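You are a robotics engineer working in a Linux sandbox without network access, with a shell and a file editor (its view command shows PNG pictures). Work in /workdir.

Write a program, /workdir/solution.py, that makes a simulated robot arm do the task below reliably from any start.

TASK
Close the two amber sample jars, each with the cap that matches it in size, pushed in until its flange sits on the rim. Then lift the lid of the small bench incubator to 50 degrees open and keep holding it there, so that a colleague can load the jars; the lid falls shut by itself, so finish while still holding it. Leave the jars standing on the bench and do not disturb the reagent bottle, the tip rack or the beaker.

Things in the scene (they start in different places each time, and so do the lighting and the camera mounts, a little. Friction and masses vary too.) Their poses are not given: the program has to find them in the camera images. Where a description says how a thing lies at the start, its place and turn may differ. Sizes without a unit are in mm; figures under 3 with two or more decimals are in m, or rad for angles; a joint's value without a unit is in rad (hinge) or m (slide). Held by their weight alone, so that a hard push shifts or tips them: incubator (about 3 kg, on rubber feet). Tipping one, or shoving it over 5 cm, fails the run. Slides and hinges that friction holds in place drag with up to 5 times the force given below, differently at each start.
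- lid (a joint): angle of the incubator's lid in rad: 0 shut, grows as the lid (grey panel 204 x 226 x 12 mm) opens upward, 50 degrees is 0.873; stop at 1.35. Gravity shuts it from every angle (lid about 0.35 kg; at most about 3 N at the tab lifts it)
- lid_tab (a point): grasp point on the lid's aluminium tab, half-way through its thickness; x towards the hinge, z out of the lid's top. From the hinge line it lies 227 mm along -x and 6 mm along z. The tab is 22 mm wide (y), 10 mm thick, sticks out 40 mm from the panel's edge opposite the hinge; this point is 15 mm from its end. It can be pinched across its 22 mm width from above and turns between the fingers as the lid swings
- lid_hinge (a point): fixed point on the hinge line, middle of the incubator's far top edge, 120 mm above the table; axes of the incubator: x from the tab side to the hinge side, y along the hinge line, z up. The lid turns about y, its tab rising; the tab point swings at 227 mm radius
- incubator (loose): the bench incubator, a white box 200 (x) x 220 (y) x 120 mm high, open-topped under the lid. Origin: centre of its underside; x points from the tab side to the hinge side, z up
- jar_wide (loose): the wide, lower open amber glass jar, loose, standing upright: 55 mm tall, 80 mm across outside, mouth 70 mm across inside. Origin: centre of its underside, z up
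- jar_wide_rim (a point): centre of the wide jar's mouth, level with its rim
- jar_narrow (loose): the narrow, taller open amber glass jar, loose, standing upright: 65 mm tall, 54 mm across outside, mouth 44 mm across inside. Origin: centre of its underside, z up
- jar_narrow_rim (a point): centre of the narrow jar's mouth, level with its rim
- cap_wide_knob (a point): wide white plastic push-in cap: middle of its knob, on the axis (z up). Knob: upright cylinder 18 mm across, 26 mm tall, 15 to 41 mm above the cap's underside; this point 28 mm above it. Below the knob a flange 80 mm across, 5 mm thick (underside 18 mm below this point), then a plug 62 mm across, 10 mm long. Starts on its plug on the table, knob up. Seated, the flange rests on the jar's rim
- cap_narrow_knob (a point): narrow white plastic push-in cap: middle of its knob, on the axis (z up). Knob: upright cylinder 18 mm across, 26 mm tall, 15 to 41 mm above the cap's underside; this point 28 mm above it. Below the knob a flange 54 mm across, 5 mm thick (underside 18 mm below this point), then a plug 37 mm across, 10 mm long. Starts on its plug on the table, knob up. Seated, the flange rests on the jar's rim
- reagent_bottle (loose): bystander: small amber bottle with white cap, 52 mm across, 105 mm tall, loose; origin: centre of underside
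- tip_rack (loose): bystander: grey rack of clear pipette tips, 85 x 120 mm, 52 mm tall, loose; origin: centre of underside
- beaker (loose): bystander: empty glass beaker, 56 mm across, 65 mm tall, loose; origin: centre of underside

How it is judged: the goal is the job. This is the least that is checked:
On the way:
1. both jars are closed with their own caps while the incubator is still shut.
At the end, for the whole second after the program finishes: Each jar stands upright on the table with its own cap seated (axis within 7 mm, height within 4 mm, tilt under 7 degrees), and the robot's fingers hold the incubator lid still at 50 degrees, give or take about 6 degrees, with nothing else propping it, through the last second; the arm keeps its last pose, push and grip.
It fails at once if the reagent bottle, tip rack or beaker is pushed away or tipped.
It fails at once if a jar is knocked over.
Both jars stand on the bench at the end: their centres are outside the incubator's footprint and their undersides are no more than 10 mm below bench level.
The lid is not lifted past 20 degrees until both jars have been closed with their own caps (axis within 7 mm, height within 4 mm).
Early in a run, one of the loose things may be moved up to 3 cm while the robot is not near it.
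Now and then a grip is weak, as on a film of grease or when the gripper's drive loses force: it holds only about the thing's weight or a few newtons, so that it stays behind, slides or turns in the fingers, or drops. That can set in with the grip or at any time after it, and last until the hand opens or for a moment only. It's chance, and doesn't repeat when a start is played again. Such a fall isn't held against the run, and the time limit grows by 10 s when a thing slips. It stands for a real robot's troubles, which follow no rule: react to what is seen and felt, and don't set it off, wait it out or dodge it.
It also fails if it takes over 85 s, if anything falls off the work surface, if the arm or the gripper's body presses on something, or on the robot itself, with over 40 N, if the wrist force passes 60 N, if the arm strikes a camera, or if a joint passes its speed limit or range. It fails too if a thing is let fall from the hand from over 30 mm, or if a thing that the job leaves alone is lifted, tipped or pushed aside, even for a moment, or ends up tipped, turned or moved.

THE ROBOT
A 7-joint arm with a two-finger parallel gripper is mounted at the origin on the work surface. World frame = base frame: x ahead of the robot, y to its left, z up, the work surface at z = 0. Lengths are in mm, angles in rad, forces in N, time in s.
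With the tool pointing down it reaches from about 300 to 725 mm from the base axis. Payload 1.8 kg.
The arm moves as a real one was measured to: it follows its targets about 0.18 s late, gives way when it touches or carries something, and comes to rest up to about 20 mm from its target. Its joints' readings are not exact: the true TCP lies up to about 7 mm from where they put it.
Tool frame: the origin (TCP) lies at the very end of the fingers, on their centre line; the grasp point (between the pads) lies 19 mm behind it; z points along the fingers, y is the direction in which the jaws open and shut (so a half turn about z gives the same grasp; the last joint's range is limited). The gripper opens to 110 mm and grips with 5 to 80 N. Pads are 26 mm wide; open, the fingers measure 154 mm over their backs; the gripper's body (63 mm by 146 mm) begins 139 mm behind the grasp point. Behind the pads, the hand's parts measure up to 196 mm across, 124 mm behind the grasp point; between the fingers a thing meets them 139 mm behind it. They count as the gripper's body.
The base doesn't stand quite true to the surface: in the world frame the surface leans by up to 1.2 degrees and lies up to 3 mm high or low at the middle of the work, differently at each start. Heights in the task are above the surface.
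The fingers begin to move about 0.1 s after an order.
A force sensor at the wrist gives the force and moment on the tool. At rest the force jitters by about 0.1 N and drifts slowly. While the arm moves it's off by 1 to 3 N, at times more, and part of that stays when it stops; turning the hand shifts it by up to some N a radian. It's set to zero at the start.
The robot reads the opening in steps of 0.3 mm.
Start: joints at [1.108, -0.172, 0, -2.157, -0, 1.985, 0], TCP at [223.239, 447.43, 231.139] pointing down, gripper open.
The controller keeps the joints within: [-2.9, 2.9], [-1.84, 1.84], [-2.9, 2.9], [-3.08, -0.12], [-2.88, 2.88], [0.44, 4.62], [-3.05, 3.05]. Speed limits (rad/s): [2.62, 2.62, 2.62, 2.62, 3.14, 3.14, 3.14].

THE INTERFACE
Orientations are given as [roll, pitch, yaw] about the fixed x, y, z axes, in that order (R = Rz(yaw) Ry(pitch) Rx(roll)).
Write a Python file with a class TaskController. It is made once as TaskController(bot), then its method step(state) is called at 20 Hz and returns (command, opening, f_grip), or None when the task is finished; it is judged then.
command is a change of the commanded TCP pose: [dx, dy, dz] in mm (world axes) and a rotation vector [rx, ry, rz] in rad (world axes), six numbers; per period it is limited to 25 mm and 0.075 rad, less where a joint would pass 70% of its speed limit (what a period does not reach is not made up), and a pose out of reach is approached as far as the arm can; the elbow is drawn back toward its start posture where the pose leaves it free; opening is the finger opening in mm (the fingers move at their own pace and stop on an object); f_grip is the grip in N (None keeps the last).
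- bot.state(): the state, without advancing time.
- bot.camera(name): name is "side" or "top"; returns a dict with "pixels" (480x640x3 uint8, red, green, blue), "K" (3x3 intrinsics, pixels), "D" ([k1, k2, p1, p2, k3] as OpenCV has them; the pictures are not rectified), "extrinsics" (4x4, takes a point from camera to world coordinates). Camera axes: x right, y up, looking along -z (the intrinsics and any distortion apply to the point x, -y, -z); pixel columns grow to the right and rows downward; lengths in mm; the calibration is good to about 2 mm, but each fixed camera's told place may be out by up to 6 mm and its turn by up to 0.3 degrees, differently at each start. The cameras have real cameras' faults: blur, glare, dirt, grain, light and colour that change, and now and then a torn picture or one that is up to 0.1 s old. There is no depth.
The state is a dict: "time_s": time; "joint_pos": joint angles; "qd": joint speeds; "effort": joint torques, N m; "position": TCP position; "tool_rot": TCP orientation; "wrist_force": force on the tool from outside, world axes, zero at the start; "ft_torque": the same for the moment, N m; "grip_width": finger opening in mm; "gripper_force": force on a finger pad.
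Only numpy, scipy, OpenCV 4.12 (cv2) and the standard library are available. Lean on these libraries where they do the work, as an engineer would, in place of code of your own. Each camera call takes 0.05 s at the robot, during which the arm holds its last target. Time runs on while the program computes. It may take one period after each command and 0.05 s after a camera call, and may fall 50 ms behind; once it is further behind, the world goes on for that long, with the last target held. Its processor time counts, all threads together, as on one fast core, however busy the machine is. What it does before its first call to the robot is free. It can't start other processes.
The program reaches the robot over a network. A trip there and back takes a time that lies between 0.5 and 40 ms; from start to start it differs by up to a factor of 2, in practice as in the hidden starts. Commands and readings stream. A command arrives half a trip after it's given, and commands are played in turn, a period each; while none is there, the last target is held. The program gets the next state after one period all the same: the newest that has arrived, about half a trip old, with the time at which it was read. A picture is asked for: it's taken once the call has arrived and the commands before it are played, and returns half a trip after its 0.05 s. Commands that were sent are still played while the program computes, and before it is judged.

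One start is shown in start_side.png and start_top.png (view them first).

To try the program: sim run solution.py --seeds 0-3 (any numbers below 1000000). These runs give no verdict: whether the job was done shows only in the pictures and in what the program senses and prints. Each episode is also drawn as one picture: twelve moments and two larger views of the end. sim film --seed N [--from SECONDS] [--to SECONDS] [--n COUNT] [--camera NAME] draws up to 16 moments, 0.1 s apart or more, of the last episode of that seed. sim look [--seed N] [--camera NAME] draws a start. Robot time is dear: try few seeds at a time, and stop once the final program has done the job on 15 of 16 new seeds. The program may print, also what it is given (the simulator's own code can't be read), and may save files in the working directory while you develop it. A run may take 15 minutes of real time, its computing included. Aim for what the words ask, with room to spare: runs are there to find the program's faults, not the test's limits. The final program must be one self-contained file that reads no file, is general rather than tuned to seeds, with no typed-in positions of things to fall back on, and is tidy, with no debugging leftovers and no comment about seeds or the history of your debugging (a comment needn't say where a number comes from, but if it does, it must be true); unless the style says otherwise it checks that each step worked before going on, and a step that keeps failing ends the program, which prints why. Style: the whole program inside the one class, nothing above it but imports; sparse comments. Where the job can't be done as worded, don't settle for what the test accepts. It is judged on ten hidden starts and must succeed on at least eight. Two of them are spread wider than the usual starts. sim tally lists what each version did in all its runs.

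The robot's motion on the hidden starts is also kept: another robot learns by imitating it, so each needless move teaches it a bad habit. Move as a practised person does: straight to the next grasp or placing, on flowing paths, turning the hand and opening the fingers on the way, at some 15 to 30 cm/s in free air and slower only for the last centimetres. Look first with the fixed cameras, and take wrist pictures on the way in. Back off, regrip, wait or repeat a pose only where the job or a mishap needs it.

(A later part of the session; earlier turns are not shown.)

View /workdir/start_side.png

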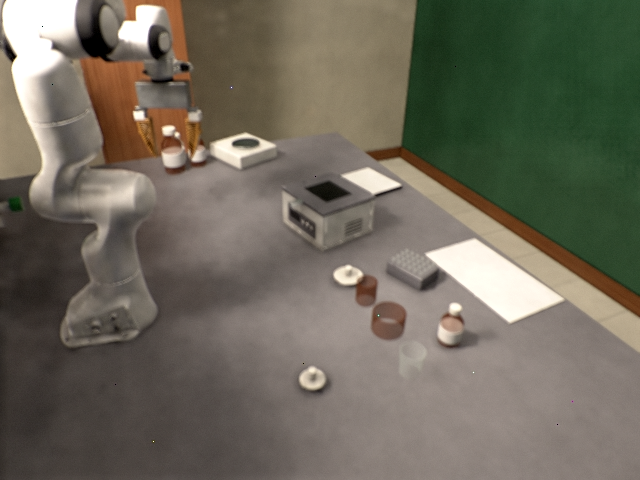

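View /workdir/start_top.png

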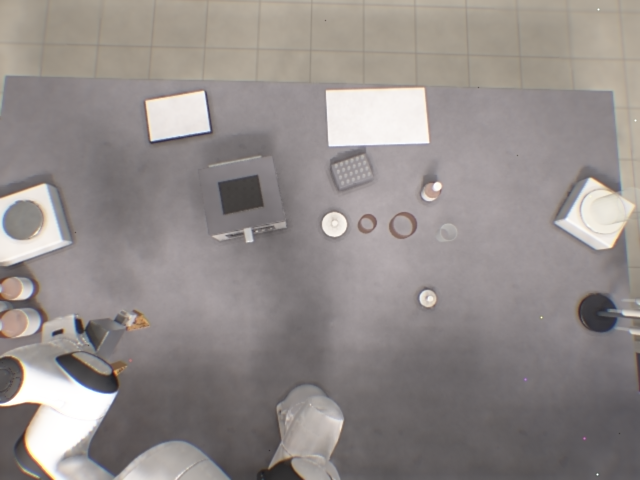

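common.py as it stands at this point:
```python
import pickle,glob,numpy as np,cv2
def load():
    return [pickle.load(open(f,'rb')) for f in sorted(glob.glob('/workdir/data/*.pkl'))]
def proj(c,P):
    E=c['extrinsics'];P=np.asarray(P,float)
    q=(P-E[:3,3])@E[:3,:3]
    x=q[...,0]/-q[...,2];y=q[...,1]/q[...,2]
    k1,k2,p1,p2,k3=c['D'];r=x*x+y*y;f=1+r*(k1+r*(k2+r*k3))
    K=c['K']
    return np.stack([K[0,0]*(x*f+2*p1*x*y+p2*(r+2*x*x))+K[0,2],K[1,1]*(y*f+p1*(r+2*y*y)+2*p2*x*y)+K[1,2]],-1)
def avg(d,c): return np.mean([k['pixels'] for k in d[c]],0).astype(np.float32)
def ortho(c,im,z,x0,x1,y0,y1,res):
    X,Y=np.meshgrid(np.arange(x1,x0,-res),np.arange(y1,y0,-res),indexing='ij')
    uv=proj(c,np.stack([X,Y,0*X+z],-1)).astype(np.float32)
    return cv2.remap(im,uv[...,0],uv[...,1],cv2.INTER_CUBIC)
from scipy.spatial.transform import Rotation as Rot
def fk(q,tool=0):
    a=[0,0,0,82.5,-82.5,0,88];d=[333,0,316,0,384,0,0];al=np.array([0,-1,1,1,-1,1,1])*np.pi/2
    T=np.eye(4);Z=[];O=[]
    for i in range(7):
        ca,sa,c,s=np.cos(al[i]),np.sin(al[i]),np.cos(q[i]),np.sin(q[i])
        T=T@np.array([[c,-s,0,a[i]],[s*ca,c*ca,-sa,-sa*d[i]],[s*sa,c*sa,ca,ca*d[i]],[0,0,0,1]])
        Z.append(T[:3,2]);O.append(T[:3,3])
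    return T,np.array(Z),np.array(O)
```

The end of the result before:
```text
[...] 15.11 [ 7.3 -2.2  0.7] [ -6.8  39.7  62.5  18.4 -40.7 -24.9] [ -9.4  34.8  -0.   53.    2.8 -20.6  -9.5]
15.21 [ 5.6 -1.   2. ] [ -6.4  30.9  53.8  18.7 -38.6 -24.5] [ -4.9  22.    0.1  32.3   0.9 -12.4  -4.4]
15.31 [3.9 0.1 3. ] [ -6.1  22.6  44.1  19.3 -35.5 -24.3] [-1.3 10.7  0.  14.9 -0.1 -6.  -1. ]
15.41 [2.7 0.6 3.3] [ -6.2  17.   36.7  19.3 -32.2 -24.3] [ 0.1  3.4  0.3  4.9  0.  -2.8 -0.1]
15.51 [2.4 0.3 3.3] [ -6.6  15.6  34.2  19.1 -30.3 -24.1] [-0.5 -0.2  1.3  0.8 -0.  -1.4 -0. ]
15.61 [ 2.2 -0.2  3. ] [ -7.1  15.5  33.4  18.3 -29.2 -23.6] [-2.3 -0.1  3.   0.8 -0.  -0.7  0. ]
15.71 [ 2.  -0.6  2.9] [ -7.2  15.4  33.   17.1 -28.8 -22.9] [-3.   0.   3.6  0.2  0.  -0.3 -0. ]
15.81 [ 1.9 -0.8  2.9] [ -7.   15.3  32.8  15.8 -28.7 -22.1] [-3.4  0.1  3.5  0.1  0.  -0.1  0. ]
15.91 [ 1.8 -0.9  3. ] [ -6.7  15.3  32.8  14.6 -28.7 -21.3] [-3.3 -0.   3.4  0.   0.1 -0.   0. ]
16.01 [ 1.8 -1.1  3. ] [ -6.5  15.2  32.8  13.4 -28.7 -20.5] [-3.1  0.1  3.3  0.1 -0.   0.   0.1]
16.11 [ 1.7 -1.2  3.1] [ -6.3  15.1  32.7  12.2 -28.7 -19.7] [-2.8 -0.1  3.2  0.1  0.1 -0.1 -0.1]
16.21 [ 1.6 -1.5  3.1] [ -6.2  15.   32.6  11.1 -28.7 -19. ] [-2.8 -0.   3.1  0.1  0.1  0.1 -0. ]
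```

```bash
cd /workdir; cat > vis.py <<'E'
import cv2
import numpy as np
from numpy.lib.stride_tricks import sliding_window_view
from scipy.ndimage import map_coordinates
from scipy.spatial.transform import Rotation


class TaskController:
    CAP_RADIUS = {"cap_wide": 40.0, "cap_narrow": 27.0}
    JAR_SIZE = {"jar_wide": (40.0, 55.0), "jar_narrow": (27.0, 65.0)}
    THINGS = ("incubator", "jar_wide", "jar_narrow", "cap_wide", "cap_narrow")
    # Height on each thing of the point that pictures measure.
    MARK = {"incubator": 132.0, "jar_wide": 27.5, "jar_narrow": 32.5, "cap_wide": 15.0, "cap_narrow": 15.0}
    MIDDLE = np.array([500.0, 0.0, 0.0])
    PAD = 64

    # Slices of the estimated state.
    CAMERA = {"top": slice(0, 6), "side": slice(6, 12)}
    BENCH, ARM, ARM_SLOPE, IN_HAND = slice(12, 15), slice(15, 18), slice(18, 27), slice(27, 30)
    PLACE = {name: slice(30 + 2 * i, 32 + 2 * i) for i, name in enumerate(THINGS)}

    def __init__(self, bot):
        self.bot = bot
        camera = [3.0] * 3 + [0.0025] * 3
        spread = camera * 2 + [2.0, 0.01, 0.01] + [2.5] * 3 + [0.004] * 9 + [1.0] * 3 + [50.0] * 10
        self.x = np.zeros(len(spread))
        self.cov = np.diag(np.square(spread))
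        self.box_yaw = 0.0

    # ---- estimation ----

    def observe(self, error, sigma, gate=np.inf):
        """Kalman update of cameras, bench, arm and things towards error(x) = 0."""
        e = error(self.x)
        jac = np.stack([(error(self.x + d) - e) / 1e-4 for d in 1e-4 * np.eye(len(self.x))], axis=1)
        weight = np.linalg.inv(jac @ self.cov @ jac.T + np.diag(np.square(sigma)))
        self.last=(e,np.sqrt(e@weight@e))
        if e @ weight @ e > gate ** 2:
            return False
        gain = self.cov @ jac.T @ weight
        self.x = self.x - gain @ e
        self.cov = self.cov - gain @ jac @ self.cov
        return True

    def forget(self, part, value, sigma):
        self.x[part] = value
        self.cov[part, :] = self.cov[:, part] = 0.0
        self.cov[part, part] = np.diag(np.square(sigma))

    def on_bench(self, xy, height, x=None):
        level, *slope = (self.x if x is None else x)[self.BENCH]
        foot = level + (xy - self.MIDDLE[:2]) @ slope
        return np.array([xy[0] - slope[0] * height, xy[1] - slope[1] * height, foot + height])

    def where(self, name, height, x=None):
        x = self.x if x is None else x
        return self.on_bench(x[self.PLACE[name]], height, x)

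    # ---- pictures ----

    def look(self, camera, frames=1):
        shots = [self.bot.camera(camera) for _ in range(frames)]
        rgb = sum(s["pixels"].astype(np.float32) for s in shots) / frames
        rgb = cv2.copyMakeBorder(rgb, *[self.PAD] * 4, cv2.BORDER_REPLICATE)
        red, green, blue = cv2.split(cv2.log(cv2.GaussianBlur(rgb, (5, 5), 0.7) + 12.0))
        amber = cv2.GaussianBlur(red - 0.7 * green - 0.3 * blue, (5, 5), 0.8)
        return dict(shots[0], name=camera, light=0.6 * green + 0.2 * (red + blue), amber=amber)

    def edges(self, view, channel):
        """Gradients scaled so that any clear edge counts as about one."""
        key = channel + "_edges"
        if key not in view:
            gx, gy = (cv2.Sobel(view[channel], cv2.CV_32F, *d, scale=0.125) for d in ((1, 0), (0, 1)))
            size = cv2.magnitude(gx, gy)
            size += 3.0 * np.median(size[150:-150:5, 150:-150:5]) + 0.002
            view[key] = gx / size, gy / size
        return view[key]

    def project(self, view, points, x=None):
        shift = (self.x if x is None else x)[self.CAMERA[view["name"]]]
        pose, k = view["extrinsics"], view["K"]
        local = (points - pose[:3, 3] - shift[:3]) @ pose[:3, :3] * [1, -1, -1]
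        pixels = cv2.projectPoints(local.reshape(-1, 3), shift[3:], np.zeros(3), k, view["D"])[0]
        return pixels.reshape(local.shape[:-1] + (2,)) + self.PAD

    def outline(self, view, name, mark, yaw=0.0, covered=False):
        """Pixels on a thing's edges, normals towards their light side, and whether that side is known."""
        if name == "incubator":
            points, inward, signed = self.lid_edges(yaw, 0.0)
        elif name in self.JAR_SIZE:
            points, inward, signed = self.jar_edges(view, name, mark, covered)
        else:
            angle = np.linspace(0, 2 * np.pi, 40, endpoint=False)
            inward = -np.c_[np.cos(angle), np.sin(angle), 0 * angle]
            points, signed = -self.CAP_RADIUS[name] * inward, np.ones(40, bool)
        return self.draw(view, mark + points, inward, signed)
E
echo
```

```bash
cd /workdir; python3 - <<'E'
s=open('vis.py').read()
s=s[:s.index('    def look(')]+'''    def look(self, camera, frames=1):
        shots = [self.bot.camera(camera) for _ in range(frames)]
        rgb = sum(s["pixels"].astype(np.float32) for s in shots) / frames
        rgb = cv2.copyMakeBorder(rgb, *[self.PAD] * 4, cv2.BORDER_REPLICATE)
        red, green, blue = cv2.split(cv2.log(cv2.GaussianBlur(rgb, (5, 5), 0.7) + 12.0))
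        light = 0.6 * green + 0.2 * (red + blue)
        amber = red - 0.7 * green - 0.3 * blue
        return dict(shots[0], name=camera, light=light, amber=amber, glass=amber - 0.5 * light)

    def edges(self, view, name):
        """Gradients of the channel in which the thing stands out, scaled so that a clear edge is about one."""
        channel = "glass" if name in self.JAR_SIZE else "light"
        if (channel, "edges") not in view:
            gx, gy = (cv2.Sobel(view[channel], cv2.CV_32F, *d, scale=0.125) for d in ((1, 0), (0, 1)))
            size = cv2.magnitude(gx, gy)
            size += 3.0 * np.median(size[150:-150:5, 150:-150:5]) + 0.005
            view[channel, "edges"] = gx / size, gy / size, view[channel]
        return view[channel, "edges"]

    def project(self, view, points, x=None):
        shift = (self.x if x is None else x)[self.CAMERA[view["name"]]]
        pose = view["extrinsics"]
        local = (points - pose[:3, 3] - shift[:3]) @ pose[:3, :3] * [1, -1, -1]
        pixels = cv2.projectPoints(local.reshape(-1, 3), shift[3:], np.zeros(3), view["K"], view["D"])[0]
        return pixels.reshape(local.shape[:-1] + (2,)) + self.PAD

    @staticmethod
    def ring(radius, count):
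        angle = np.linspace(0, 2 * np.pi, count, endpoint=False)
        out = np.c_[np.cos(angle), np.sin(angle), np.zeros(count)]
        return radius * out, np.c_[-out[:, 1], out[:, 0], out[:, 2]]

    def jar_edges(self, name, sight):
        radius, height = self.JAR_SIZE[name]
        half = np.array([0, 0, height / 2])
        points, along = self.ring(radius, 40)
        far = (points @ sight + radius ** 2 > 0)[:, None]
        parts = [(points + np.where(far, half, -half), along)]
        lean = np.linalg.norm(sight[:2]) / -sight[2]
        away = np.r_[sight[:2], 0] / np.linalg.norm(sight[:2])
        if lean < 0.6:
            inner = radius - 5.0
            seen = np.abs(points @ away) / radius > lean * height / (2 * inner)
            parts.append(((points * inner / radius - np.where(far, half, -half))[seen], -along[seen]))
        else:
            for side in (1, -1):
                flank = side * radius * np.cross(away, [0, 0, 1]) + np.linspace(-0.8, 0.8, 7)[:, None] * half
                parts.append((flank, np.tile([0, 0, side], (7, 1))))
        points, along = map(np.vstack, zip(*parts))
        return points, along, np.ones(len(points), bool)

    @staticmethod
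    def lid_edges(yaw, angle=0.0):
        """The lid's dark window, bright tab and rim, from the middle of the shut lid's top."""
        lines = [(50, 60, 50, -60, 10, 1), (50, -60, -50, -60, 9, 1), (-50, -60, -50, 60, 10, 1),
                 (-50, 60, 50, 60, 9, 1), (-104, 11, -142, 11, 6, 1), (-142, 11, -142, -11, 3, 1),
                 (-142, -11, -104, -11, 6, 1), (102, 113, -102, 113, 7, 0), (-102, 113, -102, -113, 6, 0),
                 (-102, -113, 102, -113, 7, 0)]
        x0, y0, x1, y1, count, signed = np.repeat(lines, [line[4] for line in lines], axis=0).T
        share = (np.concatenate([np.arange(line[4]) for line in lines]) + 1.0) / (count + 1.0)
        along = np.c_[x1 - x0, y1 - y0, 0 * x0]
        points = np.c_[x0, y0, 0 * x0] + share[:, None] * along
        hinge = np.array([100.0, 0.0, -12.0])
        swing, turn = Rotation.from_euler("y", angle), Rotation.from_euler("z", yaw)
        return turn.apply(hinge + swing.apply(points - hinge)), (turn * swing).apply(along) / 100, signed > 0

    def outline(self, view, name, mark, yaw=0.0, angle=0.0):
        """Pixels on a thing's edges, their normals, and which of them point to the side known to be lighter."""
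        if name == "incubator":
            points, along, signed = self.lid_edges(yaw, angle)
        elif name in self.JAR_SIZE:
            points, along, signed = self.jar_edges(name, mark - view["extrinsics"][:3, 3])
        else:
            points, along, signed = *self.ring(self.CAP_RADIUS[name], 40), np.ones(40, bool)
        pixels, ahead = self.project(view, mark + np.array([points, points + along]))
        normals = (ahead - pixels)[:, ::-1] * [1, -1]
        return pixels, normals / np.linalg.norm(normals, axis=1, keepdims=True), signed

    def scan(self, view, name, outline, reach):
        """The best score of an outline shifted by up to reach pixels, and that shift."""
        pixels, normals, signed = outline
        gx, gy, _ = self.edges(view, name)
        u, v = (np.rint(pixels).astype(int) - reach).T
        size = 2 * reach + 1
        if min(u.min(), v.min()) < 0 or u.max() + size > gx.shape[1] or v.max() + size > gx.shape[0]:
            return 0.0, np.zeros(2)
        nx, ny = normals.astype(np.float32).T[:, :, None, None]
        agree = sliding_window_view(gx, (size, size))[v, u] * nx + sliding_window_view(gy, (size, size))[v, u] * ny
        agree[~signed] = np.abs(agree[~signed])
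        _, best, _, at = cv2.minMaxLoc(agree.mean(axis=0))
        return best, np.array(at, float) - reach

    def refine(self, view, name, outline, shift, turning=None):
        """Robust sub-pixel fit of an outline to the nearest edges: the shift, and the turn if asked for."""
        pixels, normals = (part[outline[2]] for part in outline[:2])
        columns = [*normals.T, np.ones(len(normals))]
        if turning is not None:
            columns.append(np.sum(turning[outline[2]] * normals, axis=1))
        design, steps = np.array(columns).T, np.arange(-3.0, 3.01, 0.125)
        damping = np.diag([1e-3, 1e-3, 1.0, 1e-3][:len(columns)])
        fit = np.r_[shift, np.zeros(len(columns) - 2)]
        for _ in range(2):
            start = design @ fit
            probes = pixels[:, None] + (start[:, None] + steps)[..., None] * normals[:, None]
            profile = map_coordinates(self.edges(view, name)[2], [probes[..., 1], probes[..., 0]], order=1)
            rise = np.maximum(profile[:, 8:] - profile[:, :-8], 1e-4)
            peaked = (rise / rise.max(axis=1, keepdims=True)) ** 4 * np.exp(-steps[4:-4] ** 2 / 6)
            found = start + peaked @ steps[4:-4] / peaked.sum(axis=1)
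            trust = np.minimum(rise.max(axis=1) / np.median(rise.max(axis=1)), 1.0) ** 2
            for _ in range(4):
                weighted = design.T * trust / (1 + ((found - design @ fit) / 0.4) ** 2)
                fit = np.linalg.solve(weighted @ design + damping, weighted @ found)
        self.dbg=fit
        return fit[:2], fit[-1]

    def spot(self, view, name, mark, reach):
        """The score and pixel of a thing looked for within reach pixels of where its mark is expected."""
        outline = self.outline(view, name, mark, self.box_yaw)
        score, shift = self.scan(view, name, outline, reach)
        return score, self.project(view, mark) + self.refine(view, name, outline, shift)[0]

    def unproject(self, view, pixel, height, near):
        fit = least_squares(lambda xy: self.project(view, self.on_bench(xy, height)) - pixel, near[:2], method="lm")
        return self.on_bench(fit.x, height)

    def search(self, top, side, name):
        """Find a thing anywhere in reach: candidates from above, checked from the side."""
        height, boxy = self.MARK[name], name == "incubator"
        tile, reach = (180, 34) if boxy else (100, 17)
        found = []
        for x in np.arange(200 + tile / 2, 850, tile):
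            for y in np.arange(-600 + tile / 2, 600, tile):
                if not 250 < np.hypot(x, y) < 830:
                    continue
                mark = self.on_bench(np.array([x, y]), height)
                for yaw in np.arctan2(y, x) + np.radians(np.arange(-96, 97, 6)) if boxy else [0.0]:
                    score, shift = self.scan(top, name, self.outline(top, name, mark, yaw), reach)
                    found.append((score, yaw, mark, shift))
        checked = []
        for _, yaw, mark, shift in sorted(found, key=lambda f: -f[0])[:5]:
            mark = self.unproject(top, self.project(top, mark) + shift, height, mark)
            if boxy:
                self.box_yaw = yaw
                self.align_lid(top, mark, 3)
            score, pixel = self.spot(top, name, mark, 3)
            mark = self.unproject(top, pixel, height, mark)
            s2 = self.spot(side, name, mark, 8)[0]
            checked.append((score + 0.5 * s2, mark, self.box_yaw, score, s2))
        return sorted(checked, key=lambda c: -c[0])

    def align_lid(self, view, mark, reach):
        for _ in range(2):
            outline = self.outline(view, "incubator", mark, self.box_yaw)
            turning = (self.outline(view, "incubator", mark, self.box_yaw + 0.01)[0] - outline[0]) / 0.01
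            shift = self.scan(view, "incubator", outline, reach)[1]
            self.box_yaw += self.refine(view, "incubator", outline, shift, turning)[1]
'''
s=s.replace("from scipy.spatial","from scipy.optimize import least_squares\nfrom scipy.spatial")
open('vis.py','w').write(s)
E
cat > tv.py <<'E'
from common import *
import time,sys
from vis import TaskController as T
np.set_printoptions(precision=2,suppress=True,linewidth=200)
cv2.setNumThreads(1)
class Bot:
    def __init__(s,d): s.d=d;s.i={'top':0,'side':0}
    def camera(s,c): s.i[c]+=1; return s.d[c][(s.i[c]-1)%4]
if __name__=='__main__':
  D=load();ims=[]
  for k,d in enumerate(D):
    t=T(Bot(d));t0=time.process_time();top=t.look('top',2);side=t.look('side',2)
    im=cv2.resize(d['top'][0]['pixels'],None,fx=2,fy=2);o=''
    for n in t.THINGS:
        c=t.search(top,side,n);b=c[0];t.box_yaw=b[2]
        r=[q for q in c if np.linalg.norm(q[1]-b[1])>15 or abs(q[2]-b[2])>.2]
        o+=' | %4d %4d %.2f %.2f'%(b[1][0],b[1][1],b[3],b[4])+(' (%.2f %.2f)'%r[0][3:] if r else ' '*12)
        for p in t.outline(top,n,b[1],b[2])[0]: cv2.circle(im,tuple(((p-64)*2+.5).round().astype(int)),1,(0,255,0) if 'narrow' not in n else (255,0,255),-1)
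    print(k,'%.2fs'%(time.process_time()-t0),'%3d'%np.degrees(t.box_yaw),o)
    ims.append(cv2.resize(im[220:660,220:1020],None,fx=.6,fy=.6,interpolation=cv2.INTER_AREA))
  cv2.imwrite('z.png',np.vstack([np.hstack(ims[4*k:4*k+4]) for k in range(len(ims)//4)])[...,::-1])
E
OMP_NUM_THREADS=1 python3 tv.py
```

View /workdir/z.png

```text
0 1.29s  22  |  566  300 0.80 0.80             |  591 -244 0.89 0.84 (0.40 0.38) |  616  -98 0.88 0.87 (0.56 0.61) |  429   39 0.88 0.79 (0.40 0.31) |  448 -164 0.90 0.67 (0.62 0.45)
1 1.55s  22  |  591  268 0.85 0.77 (0.43 0.20) |  638 -264 0.89 0.87 (0.32 0.45) |  677   24 0.89 0.75 (0.70 0.61) |  520 -259 0.92 0.88 (0.46 0.47) |  546  -83 0.90 0.69 (0.72 0.48)
2 1.57s  32  |  525  345 0.80 0.77 (0.44 0.51) |  558 -210 0.85 0.86 (0.32 0.42) |  566   23 0.83 0.87 (0.51 0.67) |  453  -62 0.90 0.83 (0.41 0.40) |  409 -315 0.88 0.78 (0.54 0.42)
3 1.65s  19  |  548  219 0.88 0.76             |  544 -325 0.88 0.80 (0.31 0.58) |  666 -206 0.88 0.82 (0.40 0.82) |  531 -213 0.91 0.82 (0.44 0.45) |  536  -81 0.90 0.58 (0.63 0.45)
4 1.58s  23  |  523  310 0.84 0.54             |  554 -387 0.88 0.68 (0.33 0.31) |  569 -129 0.88 0.71 (0.64 0.49) |  511   23 0.91 0.72 (0.35 0.37) |  451 -327 0.87 0.62 (0.62 0.57)
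5 1.56s  36  |  525  342 0.82 0.80 (0.39 0.51) |  582 -165 0.86 0.82 (0.35 0.39) |  460 -267 0.88 0.82 (0.50 0.71) |  430 -175 0.91 0.82 (0.52 0.38) |  581  -34 0.90 0.64 (0.67 0.49)
6 1.42s  21  |  530  258 0.75 0.61 (0.34 0.59) |  597  -34 0.81 0.86 (0.27 0.41) |  509 -386 0.83 0.84 (0.60 0.69) |  432   35 0.87 0.79 (0.38 0.43) |  375 -248 0.84 0.73 (0.39 0.61)
7 1.49s  18  |  536  347 0.84 0.79             |  595 -390 0.89 0.83 (0.39 0.36) |  690   45 0.89 0.86 (0.45 0.77) |  453    1 0.92 0.82 (0.37 0.45) |  483 -222 0.91 0.68 (0.79 0.53)
8 1.49s  43  |  489  368 0.83 0.61 (0.38 0.53) |  598 -113 0.88 0.87 (0.37 0.30) |  498 -353 0.89 0.87 (0.45 0.67) |  493   59 0.92 0.83 (0.43 0.31) |  419 -257 0.89 0.73 (0.45 0.52)
9 1.37s  57  |  552  300 0.80 0.78             |  664   15 0.83 0.87 (0.22 0.56) |  486 -411 0.85 0.86 (0.57 0.43) |  545 -139 0.83 0.85 (0.40 0.32) |  478 -209 0.82 0.75 (0.58 0.48)
10 1.37s  11  |  590  169 0.84 0.72 (0.41 0.18) |  522 -301 0.89 0.85 (0.31 0.35) |  695  -38 0.89 0.86 (0.73 0.67) |  533  -92 0.91 0.85 (0.45 0.38) |  446 -239 0.89 0.76 (0.63 0.39)
11 1.59s  30  |  484  412 0.85 0.73 (0.52 0.14) |  689 -167 0.90 0.90 (0.48 0.23) |  510  -62 0.89 0.89 (0.47 0.59) |  400 -161 0.92 0.84 (0.47 0.31) |  512 -383 0.88 0.76 (0.69 0.28)
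12 1.31s -12  |  530  140 0.76 0.65             |  494 -134 0.86 0.85 (0.34 0.33) |  644 -185 0.90 0.83 (0.49 0.56) |  428  -12 0.71 0.69 (0.37 0.29) |  557 -246 0.77 0.57 (0.42 0.67)
13 1.50s  20  |  527  319 0.77 0.73             |  555 -178 0.80 0.86 (0.22 0.54) |  566   26 0.79 0.84 (0.46 0.65) |  495  -62 0.89 0.84 (0.42 0.38) |  431 -232 0.85 0.71 (0.49 0.44)
14 1.22s  47  |  631  211 0.83 0.82 (0.38 0.46) |  518   22 0.84 0.85 (0.25 0.38) |  639 -234 0.86 0.85 (0.50 0.62) |  376 -294 0.91 0.87 (0.41 0.43) |  553 -156 0.90 0.68 (0.46 0.59)
15 1.16s  37  |  586  158 0.82 0.56             |  542 -286 0.85 0.86 (0.38 0.20) |  582  -92 0.85 0.87 (0.49 0.62) |  497 -167 0.89 0.84 (0.44 0.33) |  359 -381 0.86 0.80 (0.57 0.47)
16 1.27s -11  |  640  260 0.88 0.62 (0.28 0.62) |  585  -30 0.87 0.85 (0.38 0.29) |  690 -149 0.86 0.86 (0.44 0.59) |  456  -19 0.92 0.87 (0.43 0.42) |  484 -182 0.90 0.72 (0.74 0.11)
17 1.63s   7  |  549  123 0.86 0.72             |  517 -210 0.88 0.73 (0.33 0.30) |  645 -240 0.88 0.59 (0.67 0.58) |  427 -126 0.91 0.75 (0.43 0.34) |  475 -297 0.89 0.62 (0.53 0.38)
18 1.51s -10  |  595  245 0.76 0.62 (0.38 0.23) |  583 -189 0.88 0.83 (0.28 0.38) |  645 -272 0.88 0.82 (0.52 0.60) |  523    6 0.91 0.84 (0.51 0.46) |  417 -286 0.80 0.77 (0.55 0.61)
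19 1.47s -12  |  599  216 0.86 0.76 (0.38 0.43) |  637   16 0.87 0.88 (0.32 0.43) |  520 -353 0.87 0.88 (0.52 0.58) |  460 -242 0.92 0.87 (0.38 0.47) |  437   31 0.91 0.73 (0.57 0.44)
20 1.45s  26  |  555  195 0.81 0.66             |  663 -227 0.88 0.89 (0.38 0.33) |  521 -317 0.87 0.88 (0.42 0.45) |  441 -188 0.87 0.86 (0.46 0.41) |  427 -313 0.86 0.77 (0.46 0.72)
21 1.35s  28  |  608  232 0.83 0.71 (0.46 0.18) |  517 -142 0.89 0.68 (0.29 0.32) |  525 -350 0.90 0.60 (0.55 0.46) |  316 -293 0.91 0.74 (0.41 0.31) |  476   15 0.90 0.55 (0.70 0.12)
22 1.30s  44  |  571  247 0.79 0.78             |  655   23 0.88 0.85 (0.39 0.40) |  579 -354 0.88 0.85 (0.51 0.66) |  476 -161 0.92 0.87 (0.46 0.37) |  505  -49 0.90 0.66 (0.62 0.44)
23 1.13s  14  |  532  297 0.88 0.78             |  634 -294 0.90 0.85 (0.45 0.28) |  630 -160 0.90 0.84 (0.43 0.72) |  495 -190 0.92 0.87 (0.47 0.21) |  520 -287 0.92 0.76 (0.74 0.44)
```

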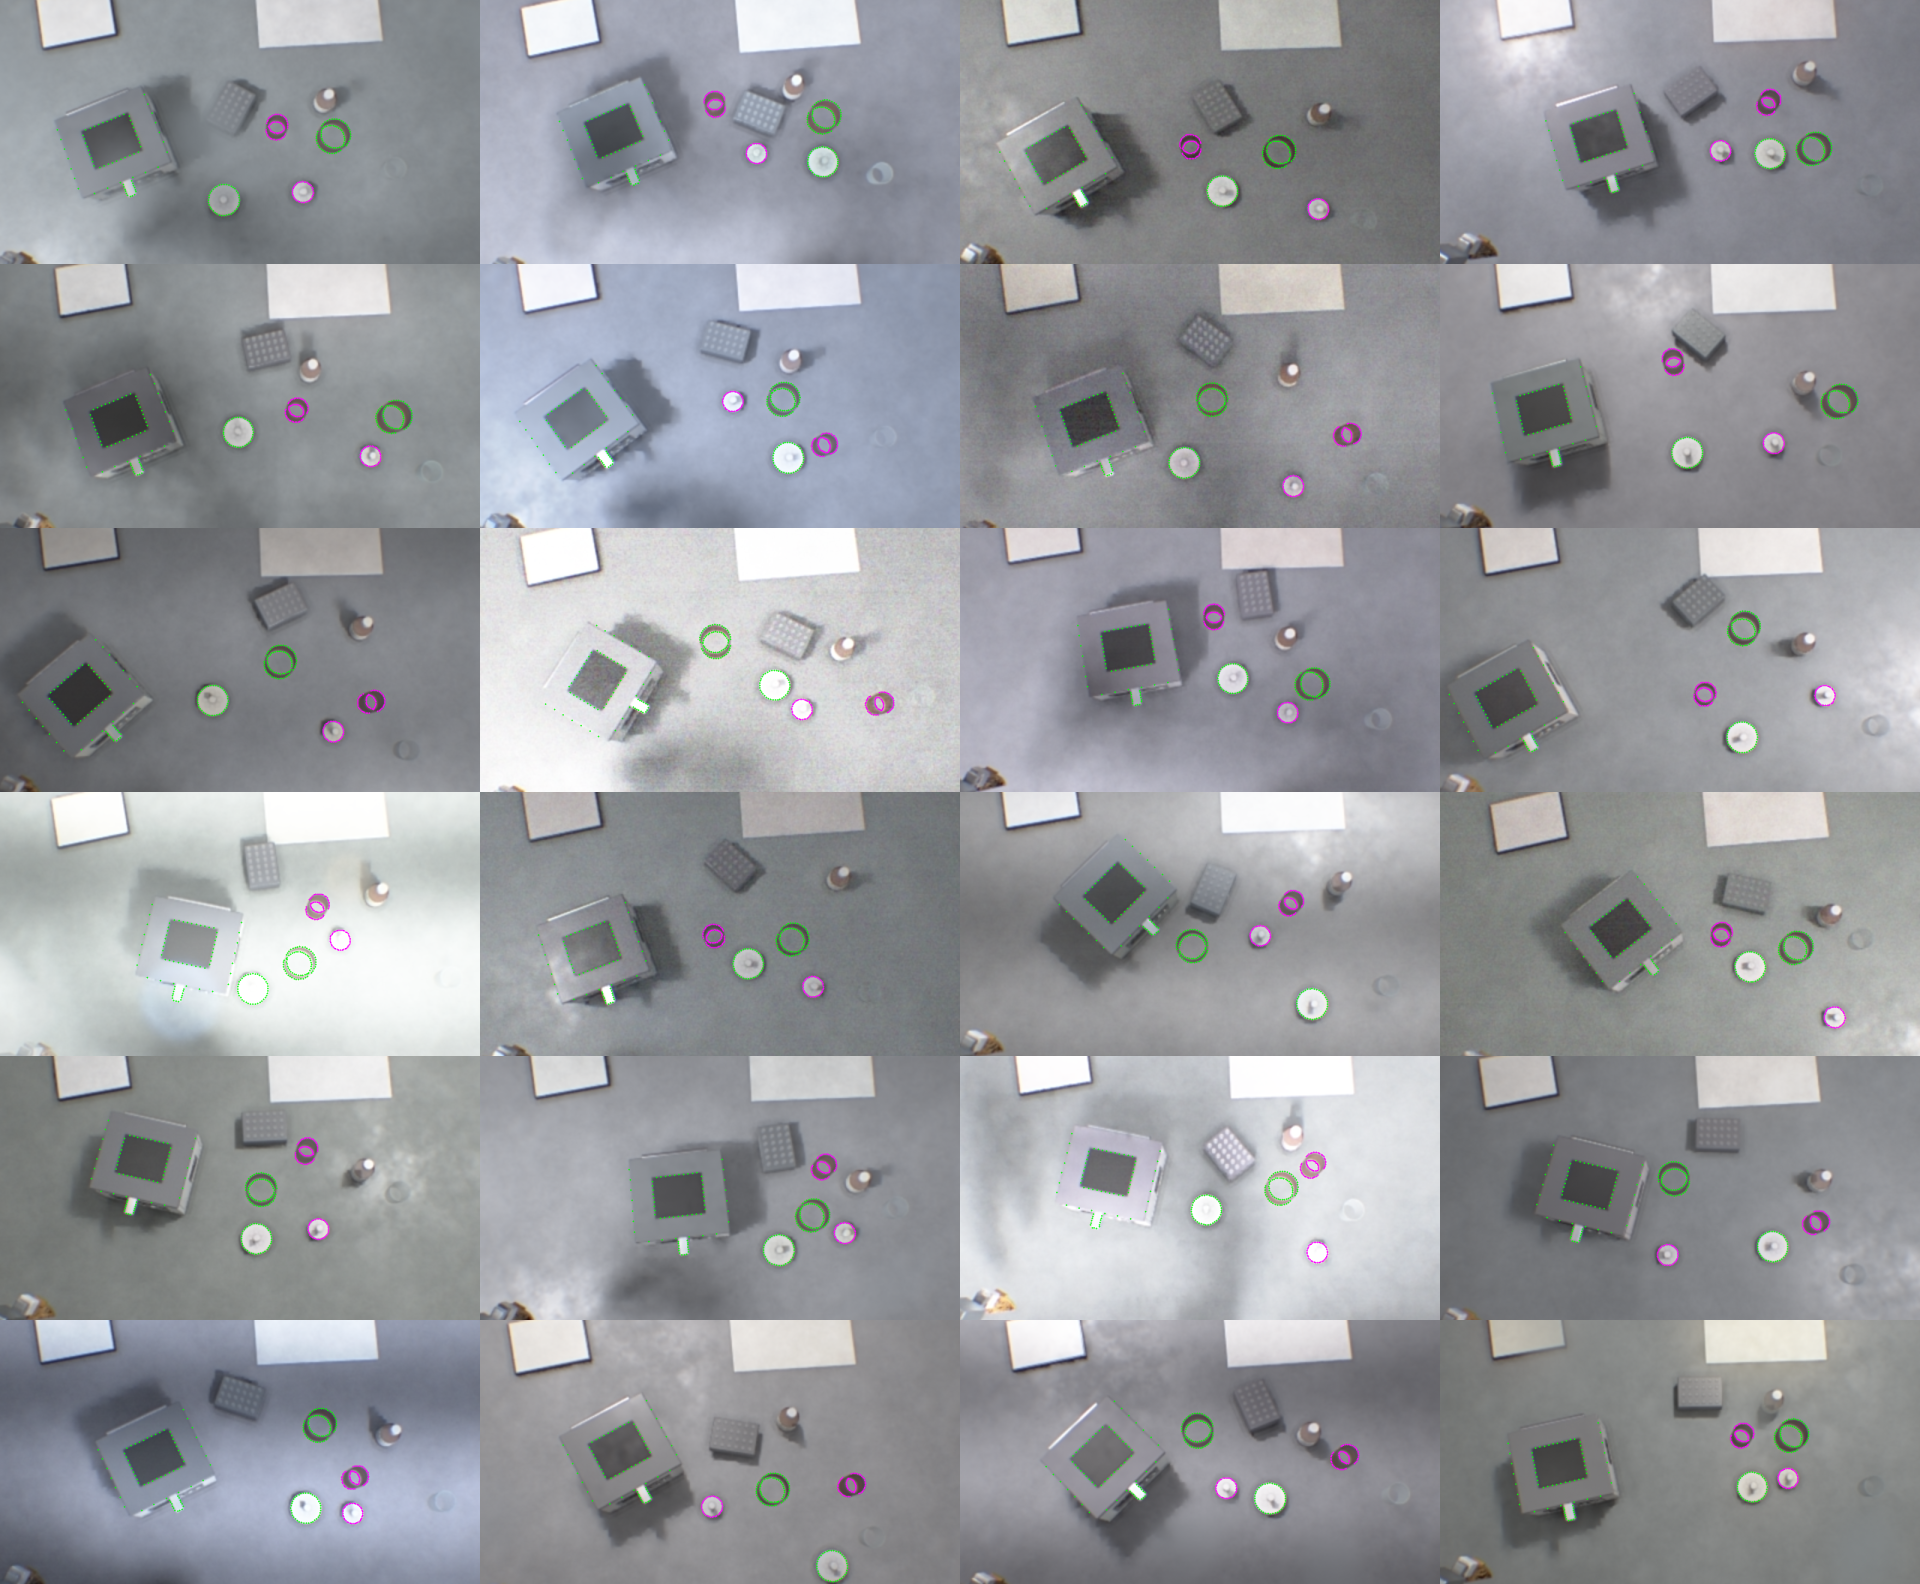

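```bash
cd /workdir; cat > tv2.py <<'E'
from tv import *
D=load();R=[];B=[];Rep=[];X=[];Sz=[]
for k,d in enumerate(D):
    t=T(Bot(d));V=[t.look('top',2),t.look('side',2)];V2=[t.look('top',1),t.look('side',1)]
    M={};rep=[];sz=[]
    for n in t.THINGS:
        b=t.search(*V,n)[0];t.box_yaw=b[2];t.x[t.PLACE[n]]=b[1][:2]
        for v,v2 in zip(V,V2):
            M[n,v['name']]=t.spot(v,n,b[1],8)[1];sz.append(t.dbg[2]);rep.append(t.spot(v2,n,b[1],8)[1]-M[n,v['name']])
    x0=t.x.copy()
    for n in t.THINGS:
        for v in V: t.observe(lambda x:t.project(v,t.where(n,t.MARK[n],x),x)-M[n,v['name']],[.2,.2] if v is V[0] else [.3,.5])
    r=[t.project(V[1],t.where(n,t.MARK[n]))-M[n,'side'] for n in t.THINGS]
    print(k,np.ravel(r),t.x[12:15]*[1,57,57],t.x[:3],t.x[6:9],(t.x-x0)[-2:]);R.append(r);Rep.append(rep);Sz.append(sz)
print(np.mean(R,0).ravel(),np.std(R,0).ravel(),np.std(Rep,0).ravel(),np.mean(Sz,0),np.sqrt(np.diag(t.cov))[12:15]*[1,57,57],sep='\n')
E
OMP_NUM_THREADS=1 python3 tv2.py
```

```text
0 [-0.15  0.29  0.05  0.1   0.1  -0.05  0.11 -0.13 -0.1  -0.21] [-0.14  0.33  0.43] [-1.32 -0.02 -0.3 ] [ 1.37 -0.01  0.61] [-3.05  0.07]
1 [-0.03 -0.02 -0.03  0.14  0.24 -0.29  0.11 -0.27 -0.36  0.22] [-1.12 -0.06  0.11] [ 1.81 -2.31 -0.21] [-1.87  2.39  2.72] [ 4.33 -5.14]
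2 [-0.1  -0.03  0.11  0.31  0.19  0.35 -0.04 -0.19 -0.12 -0.33] [0.27 0.7  0.52] [-0.63  0.57 -0.1 ] [ 0.62 -0.59 -0.51] [-0.91 -0.07]
3 [-0.14  0.09  0.07  0.25  0.19  0.54 -0.03 -0.65 -0.13 -0.38] [-0.36  0.67 -0.41] [-0.02  0.08 -1.73] [-0.07 -0.07  2.55] [-1.1   0.34]
4 [ 0.02  0.12 -0.06  0.27  0.09  0.07  0.18 -0.32 -0.18 -0.12] [ 0.22  0.25 -0.15] [ 0.63 -0.18  0.48] [-0.66  0.2  -0.97] [ 2.49 -0.88]
5 [ 0.06  0.47  0.04  0.27  0.03  0.27 -0.19 -0.52  0.09 -0.38] [0.27 0.3  0.8 ] [ 0.1  -0.42  0.26] [-0.15  0.36 -0.86] [ 0.05 -0.55]
6 [-0.15  0.25  0.07  0.04  0.16  0.06 -0.08 -0.18 -0.05 -0.02] [ 0.93  0.2  -0.13] [ 1.02  1.76 -1.55] [-1.04 -1.83 -0.55] [1.37 4.63]
7 [-0.15  0.22  0.    0.19  0.18  0.3  -0.   -0.1  -0.   -0.48] [0.39 0.74 0.58] [-0.95  0.78 -0.38] [ 0.93 -0.83 -0.5 ] [-2.3   1.49]
8 [-0.04  0.14  0.03 -0.    0.02  0.31  0.05 -0.33 -0.06 -0.27] [-0.41  0.2  -0.26] [-0.14 -0.64 -0.48] [0.15 0.68 1.4 ] [-0.36 -1.27]
9 [ 0.16  0.05  0.1  -0.1   0.01  0.07 -0.05 -0.55 -0.11  0.41] [-0.12 -0.26 -0.15] [-2.5   0.7  -0.63] [ 2.6  -0.72  0.89] [-4.47  1.66]
10 [ 0.04  0.4   0.05  0.29  0.16 -0.17 -0.08 -0.22 -0.14 -0.17] [0.86 0.22 0.21] [-0.08  1.37 -0.67] [ 0.08 -1.43 -1.26] [0.18 2.69]
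11 [ 0.01 -0.43  0.09  0.54  0.2   0.41 -0.03 -0.26 -0.19 -0.21] [ 0.12  1.02 -0.34] [-1.49  0.66  0.45] [ 1.45 -0.68 -0.72] [-1.71  0.99]
12 [ 0.02 -0.1   0.07  0.55  0.03  0.51 -0.1  -0.29 -0.07 -0.59] [ 0.37  0.37 -0.12] [1.53 0.1  0.1 ] [-1.64 -0.05 -0.93] [ 3.32 -0.14]
13 [-0.26 -0.04 -0.02  0.09  0.21  0.3   0.09 -0.27 -0.01 -0.13] [-0.17  0.26  0.11] [-1.52  0.49 -0.65] [ 1.58 -0.51  1.03] [-4.09  1.01]
14 [-0.01 -0.33 -0.01  0.39  0.09  0.58 -0.   -0.24 -0.09 -0.53] [-0.6   0.52 -0.2 ] [ 0.09 -0.79 -0.21] [-0.18  0.83  1.56] [ 0.08 -1.81]
15 [ 0.07 -0.08  0.05  0.44  0.15  0.12 -0.13 -0.38 -0.13 -0.03] [ 0.68  0.38 -0.41] [ 1.47  1.1  -0.79] [-1.53 -1.09 -0.74] [4.15 2.71]
16 [-0.06  0.13  0.05  0.43  0.02 -0.12 -0.13 -0.15  0.1  -0.36] [-0.67  0.27  0.61] [-0.78 -1.11  0.  ] [0.81 1.09 1.5 ] [-1.78 -2.5 ]
17 [-0.07  0.09  0.17 -0.09  0.07  0.59  0.04 -0.09 -0.25 -0.47] [-0.25  0.91  0.5 ] [ 1.12 -1.33  0.64] [-1.28  1.4  -0.08] [ 3.06 -4.15]
18 [-0.04  0.25  0.07  0.72 -0.02  0.17  0.07 -0.42 -0.06 -0.52] [0.66 1.06 0.29] [-0.45  0.59  0.63] [ 0.43 -0.58 -2.12] [-0.47  0.25]
19 [ 0.02  0.31 -0.03  0.35  0.    0.2   0.01 -0.44  0.   -0.35] [-0.21  0.77  0.61] [-0.72 -1.03  0.68] [ 0.69  0.97 -0.21] [-1.16 -2.08]
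20 [-0.13 -0.17  0.13  0.27  0.15  0.53 -0.09 -0.34 -0.09 -0.36] [ 0.08  0.88 -0.87] [ 0.52  0.9  -1.89] [-0.58 -0.93  1.71] [0.16 3.6 ]
21 [-0.31 -0.33  0.03  0.1   0.02  0.03 -0.07 -0.05  0.34 -0.  ] [-0.88 -0.15 -0.64] [-1.28 -0.49 -0.49] [1.34 0.48 2.47] [-3.98 -0.41]
22 [-0.04  0.09  0.07  0.01 -0.03  0.25 -0.03 -0.14  0.04 -0.21] [ 0.24  0.25 -0.36] [-0.15  0.48 -0.34] [ 0.16 -0.49 -0.2 ] [-0.65  0.99]
23 [-0.03 -0.37  0.03 -0.    0.08  0.84  0.04 -0.25 -0.07 -0.25] [ 0.03  0.69 -0.62] [-1.47  1.01 -0.77] [ 1.5 -1.1  0.7] [-3.47  2.82]
[-0.05  0.04  0.05  0.23  0.1   0.25 -0.01 -0.28 -0.07 -0.24]
[0.1  0.24 0.05 0.21 0.08 0.27 0.09 0.15 0.13 0.23]
[0.01 0.02 0.08 0.03 0.01 0.01 0.04 0.07 0.02 0.02 0.05 0.13 0.01 0.01 0.05 0.05 0.01 0.01 0.04 0.05]
[-0.06 -0.52  0.52  1.17  0.61  1.24 -0.09 -0.39 -0.03 -0.21]
[1.9  0.45 0.27]
```

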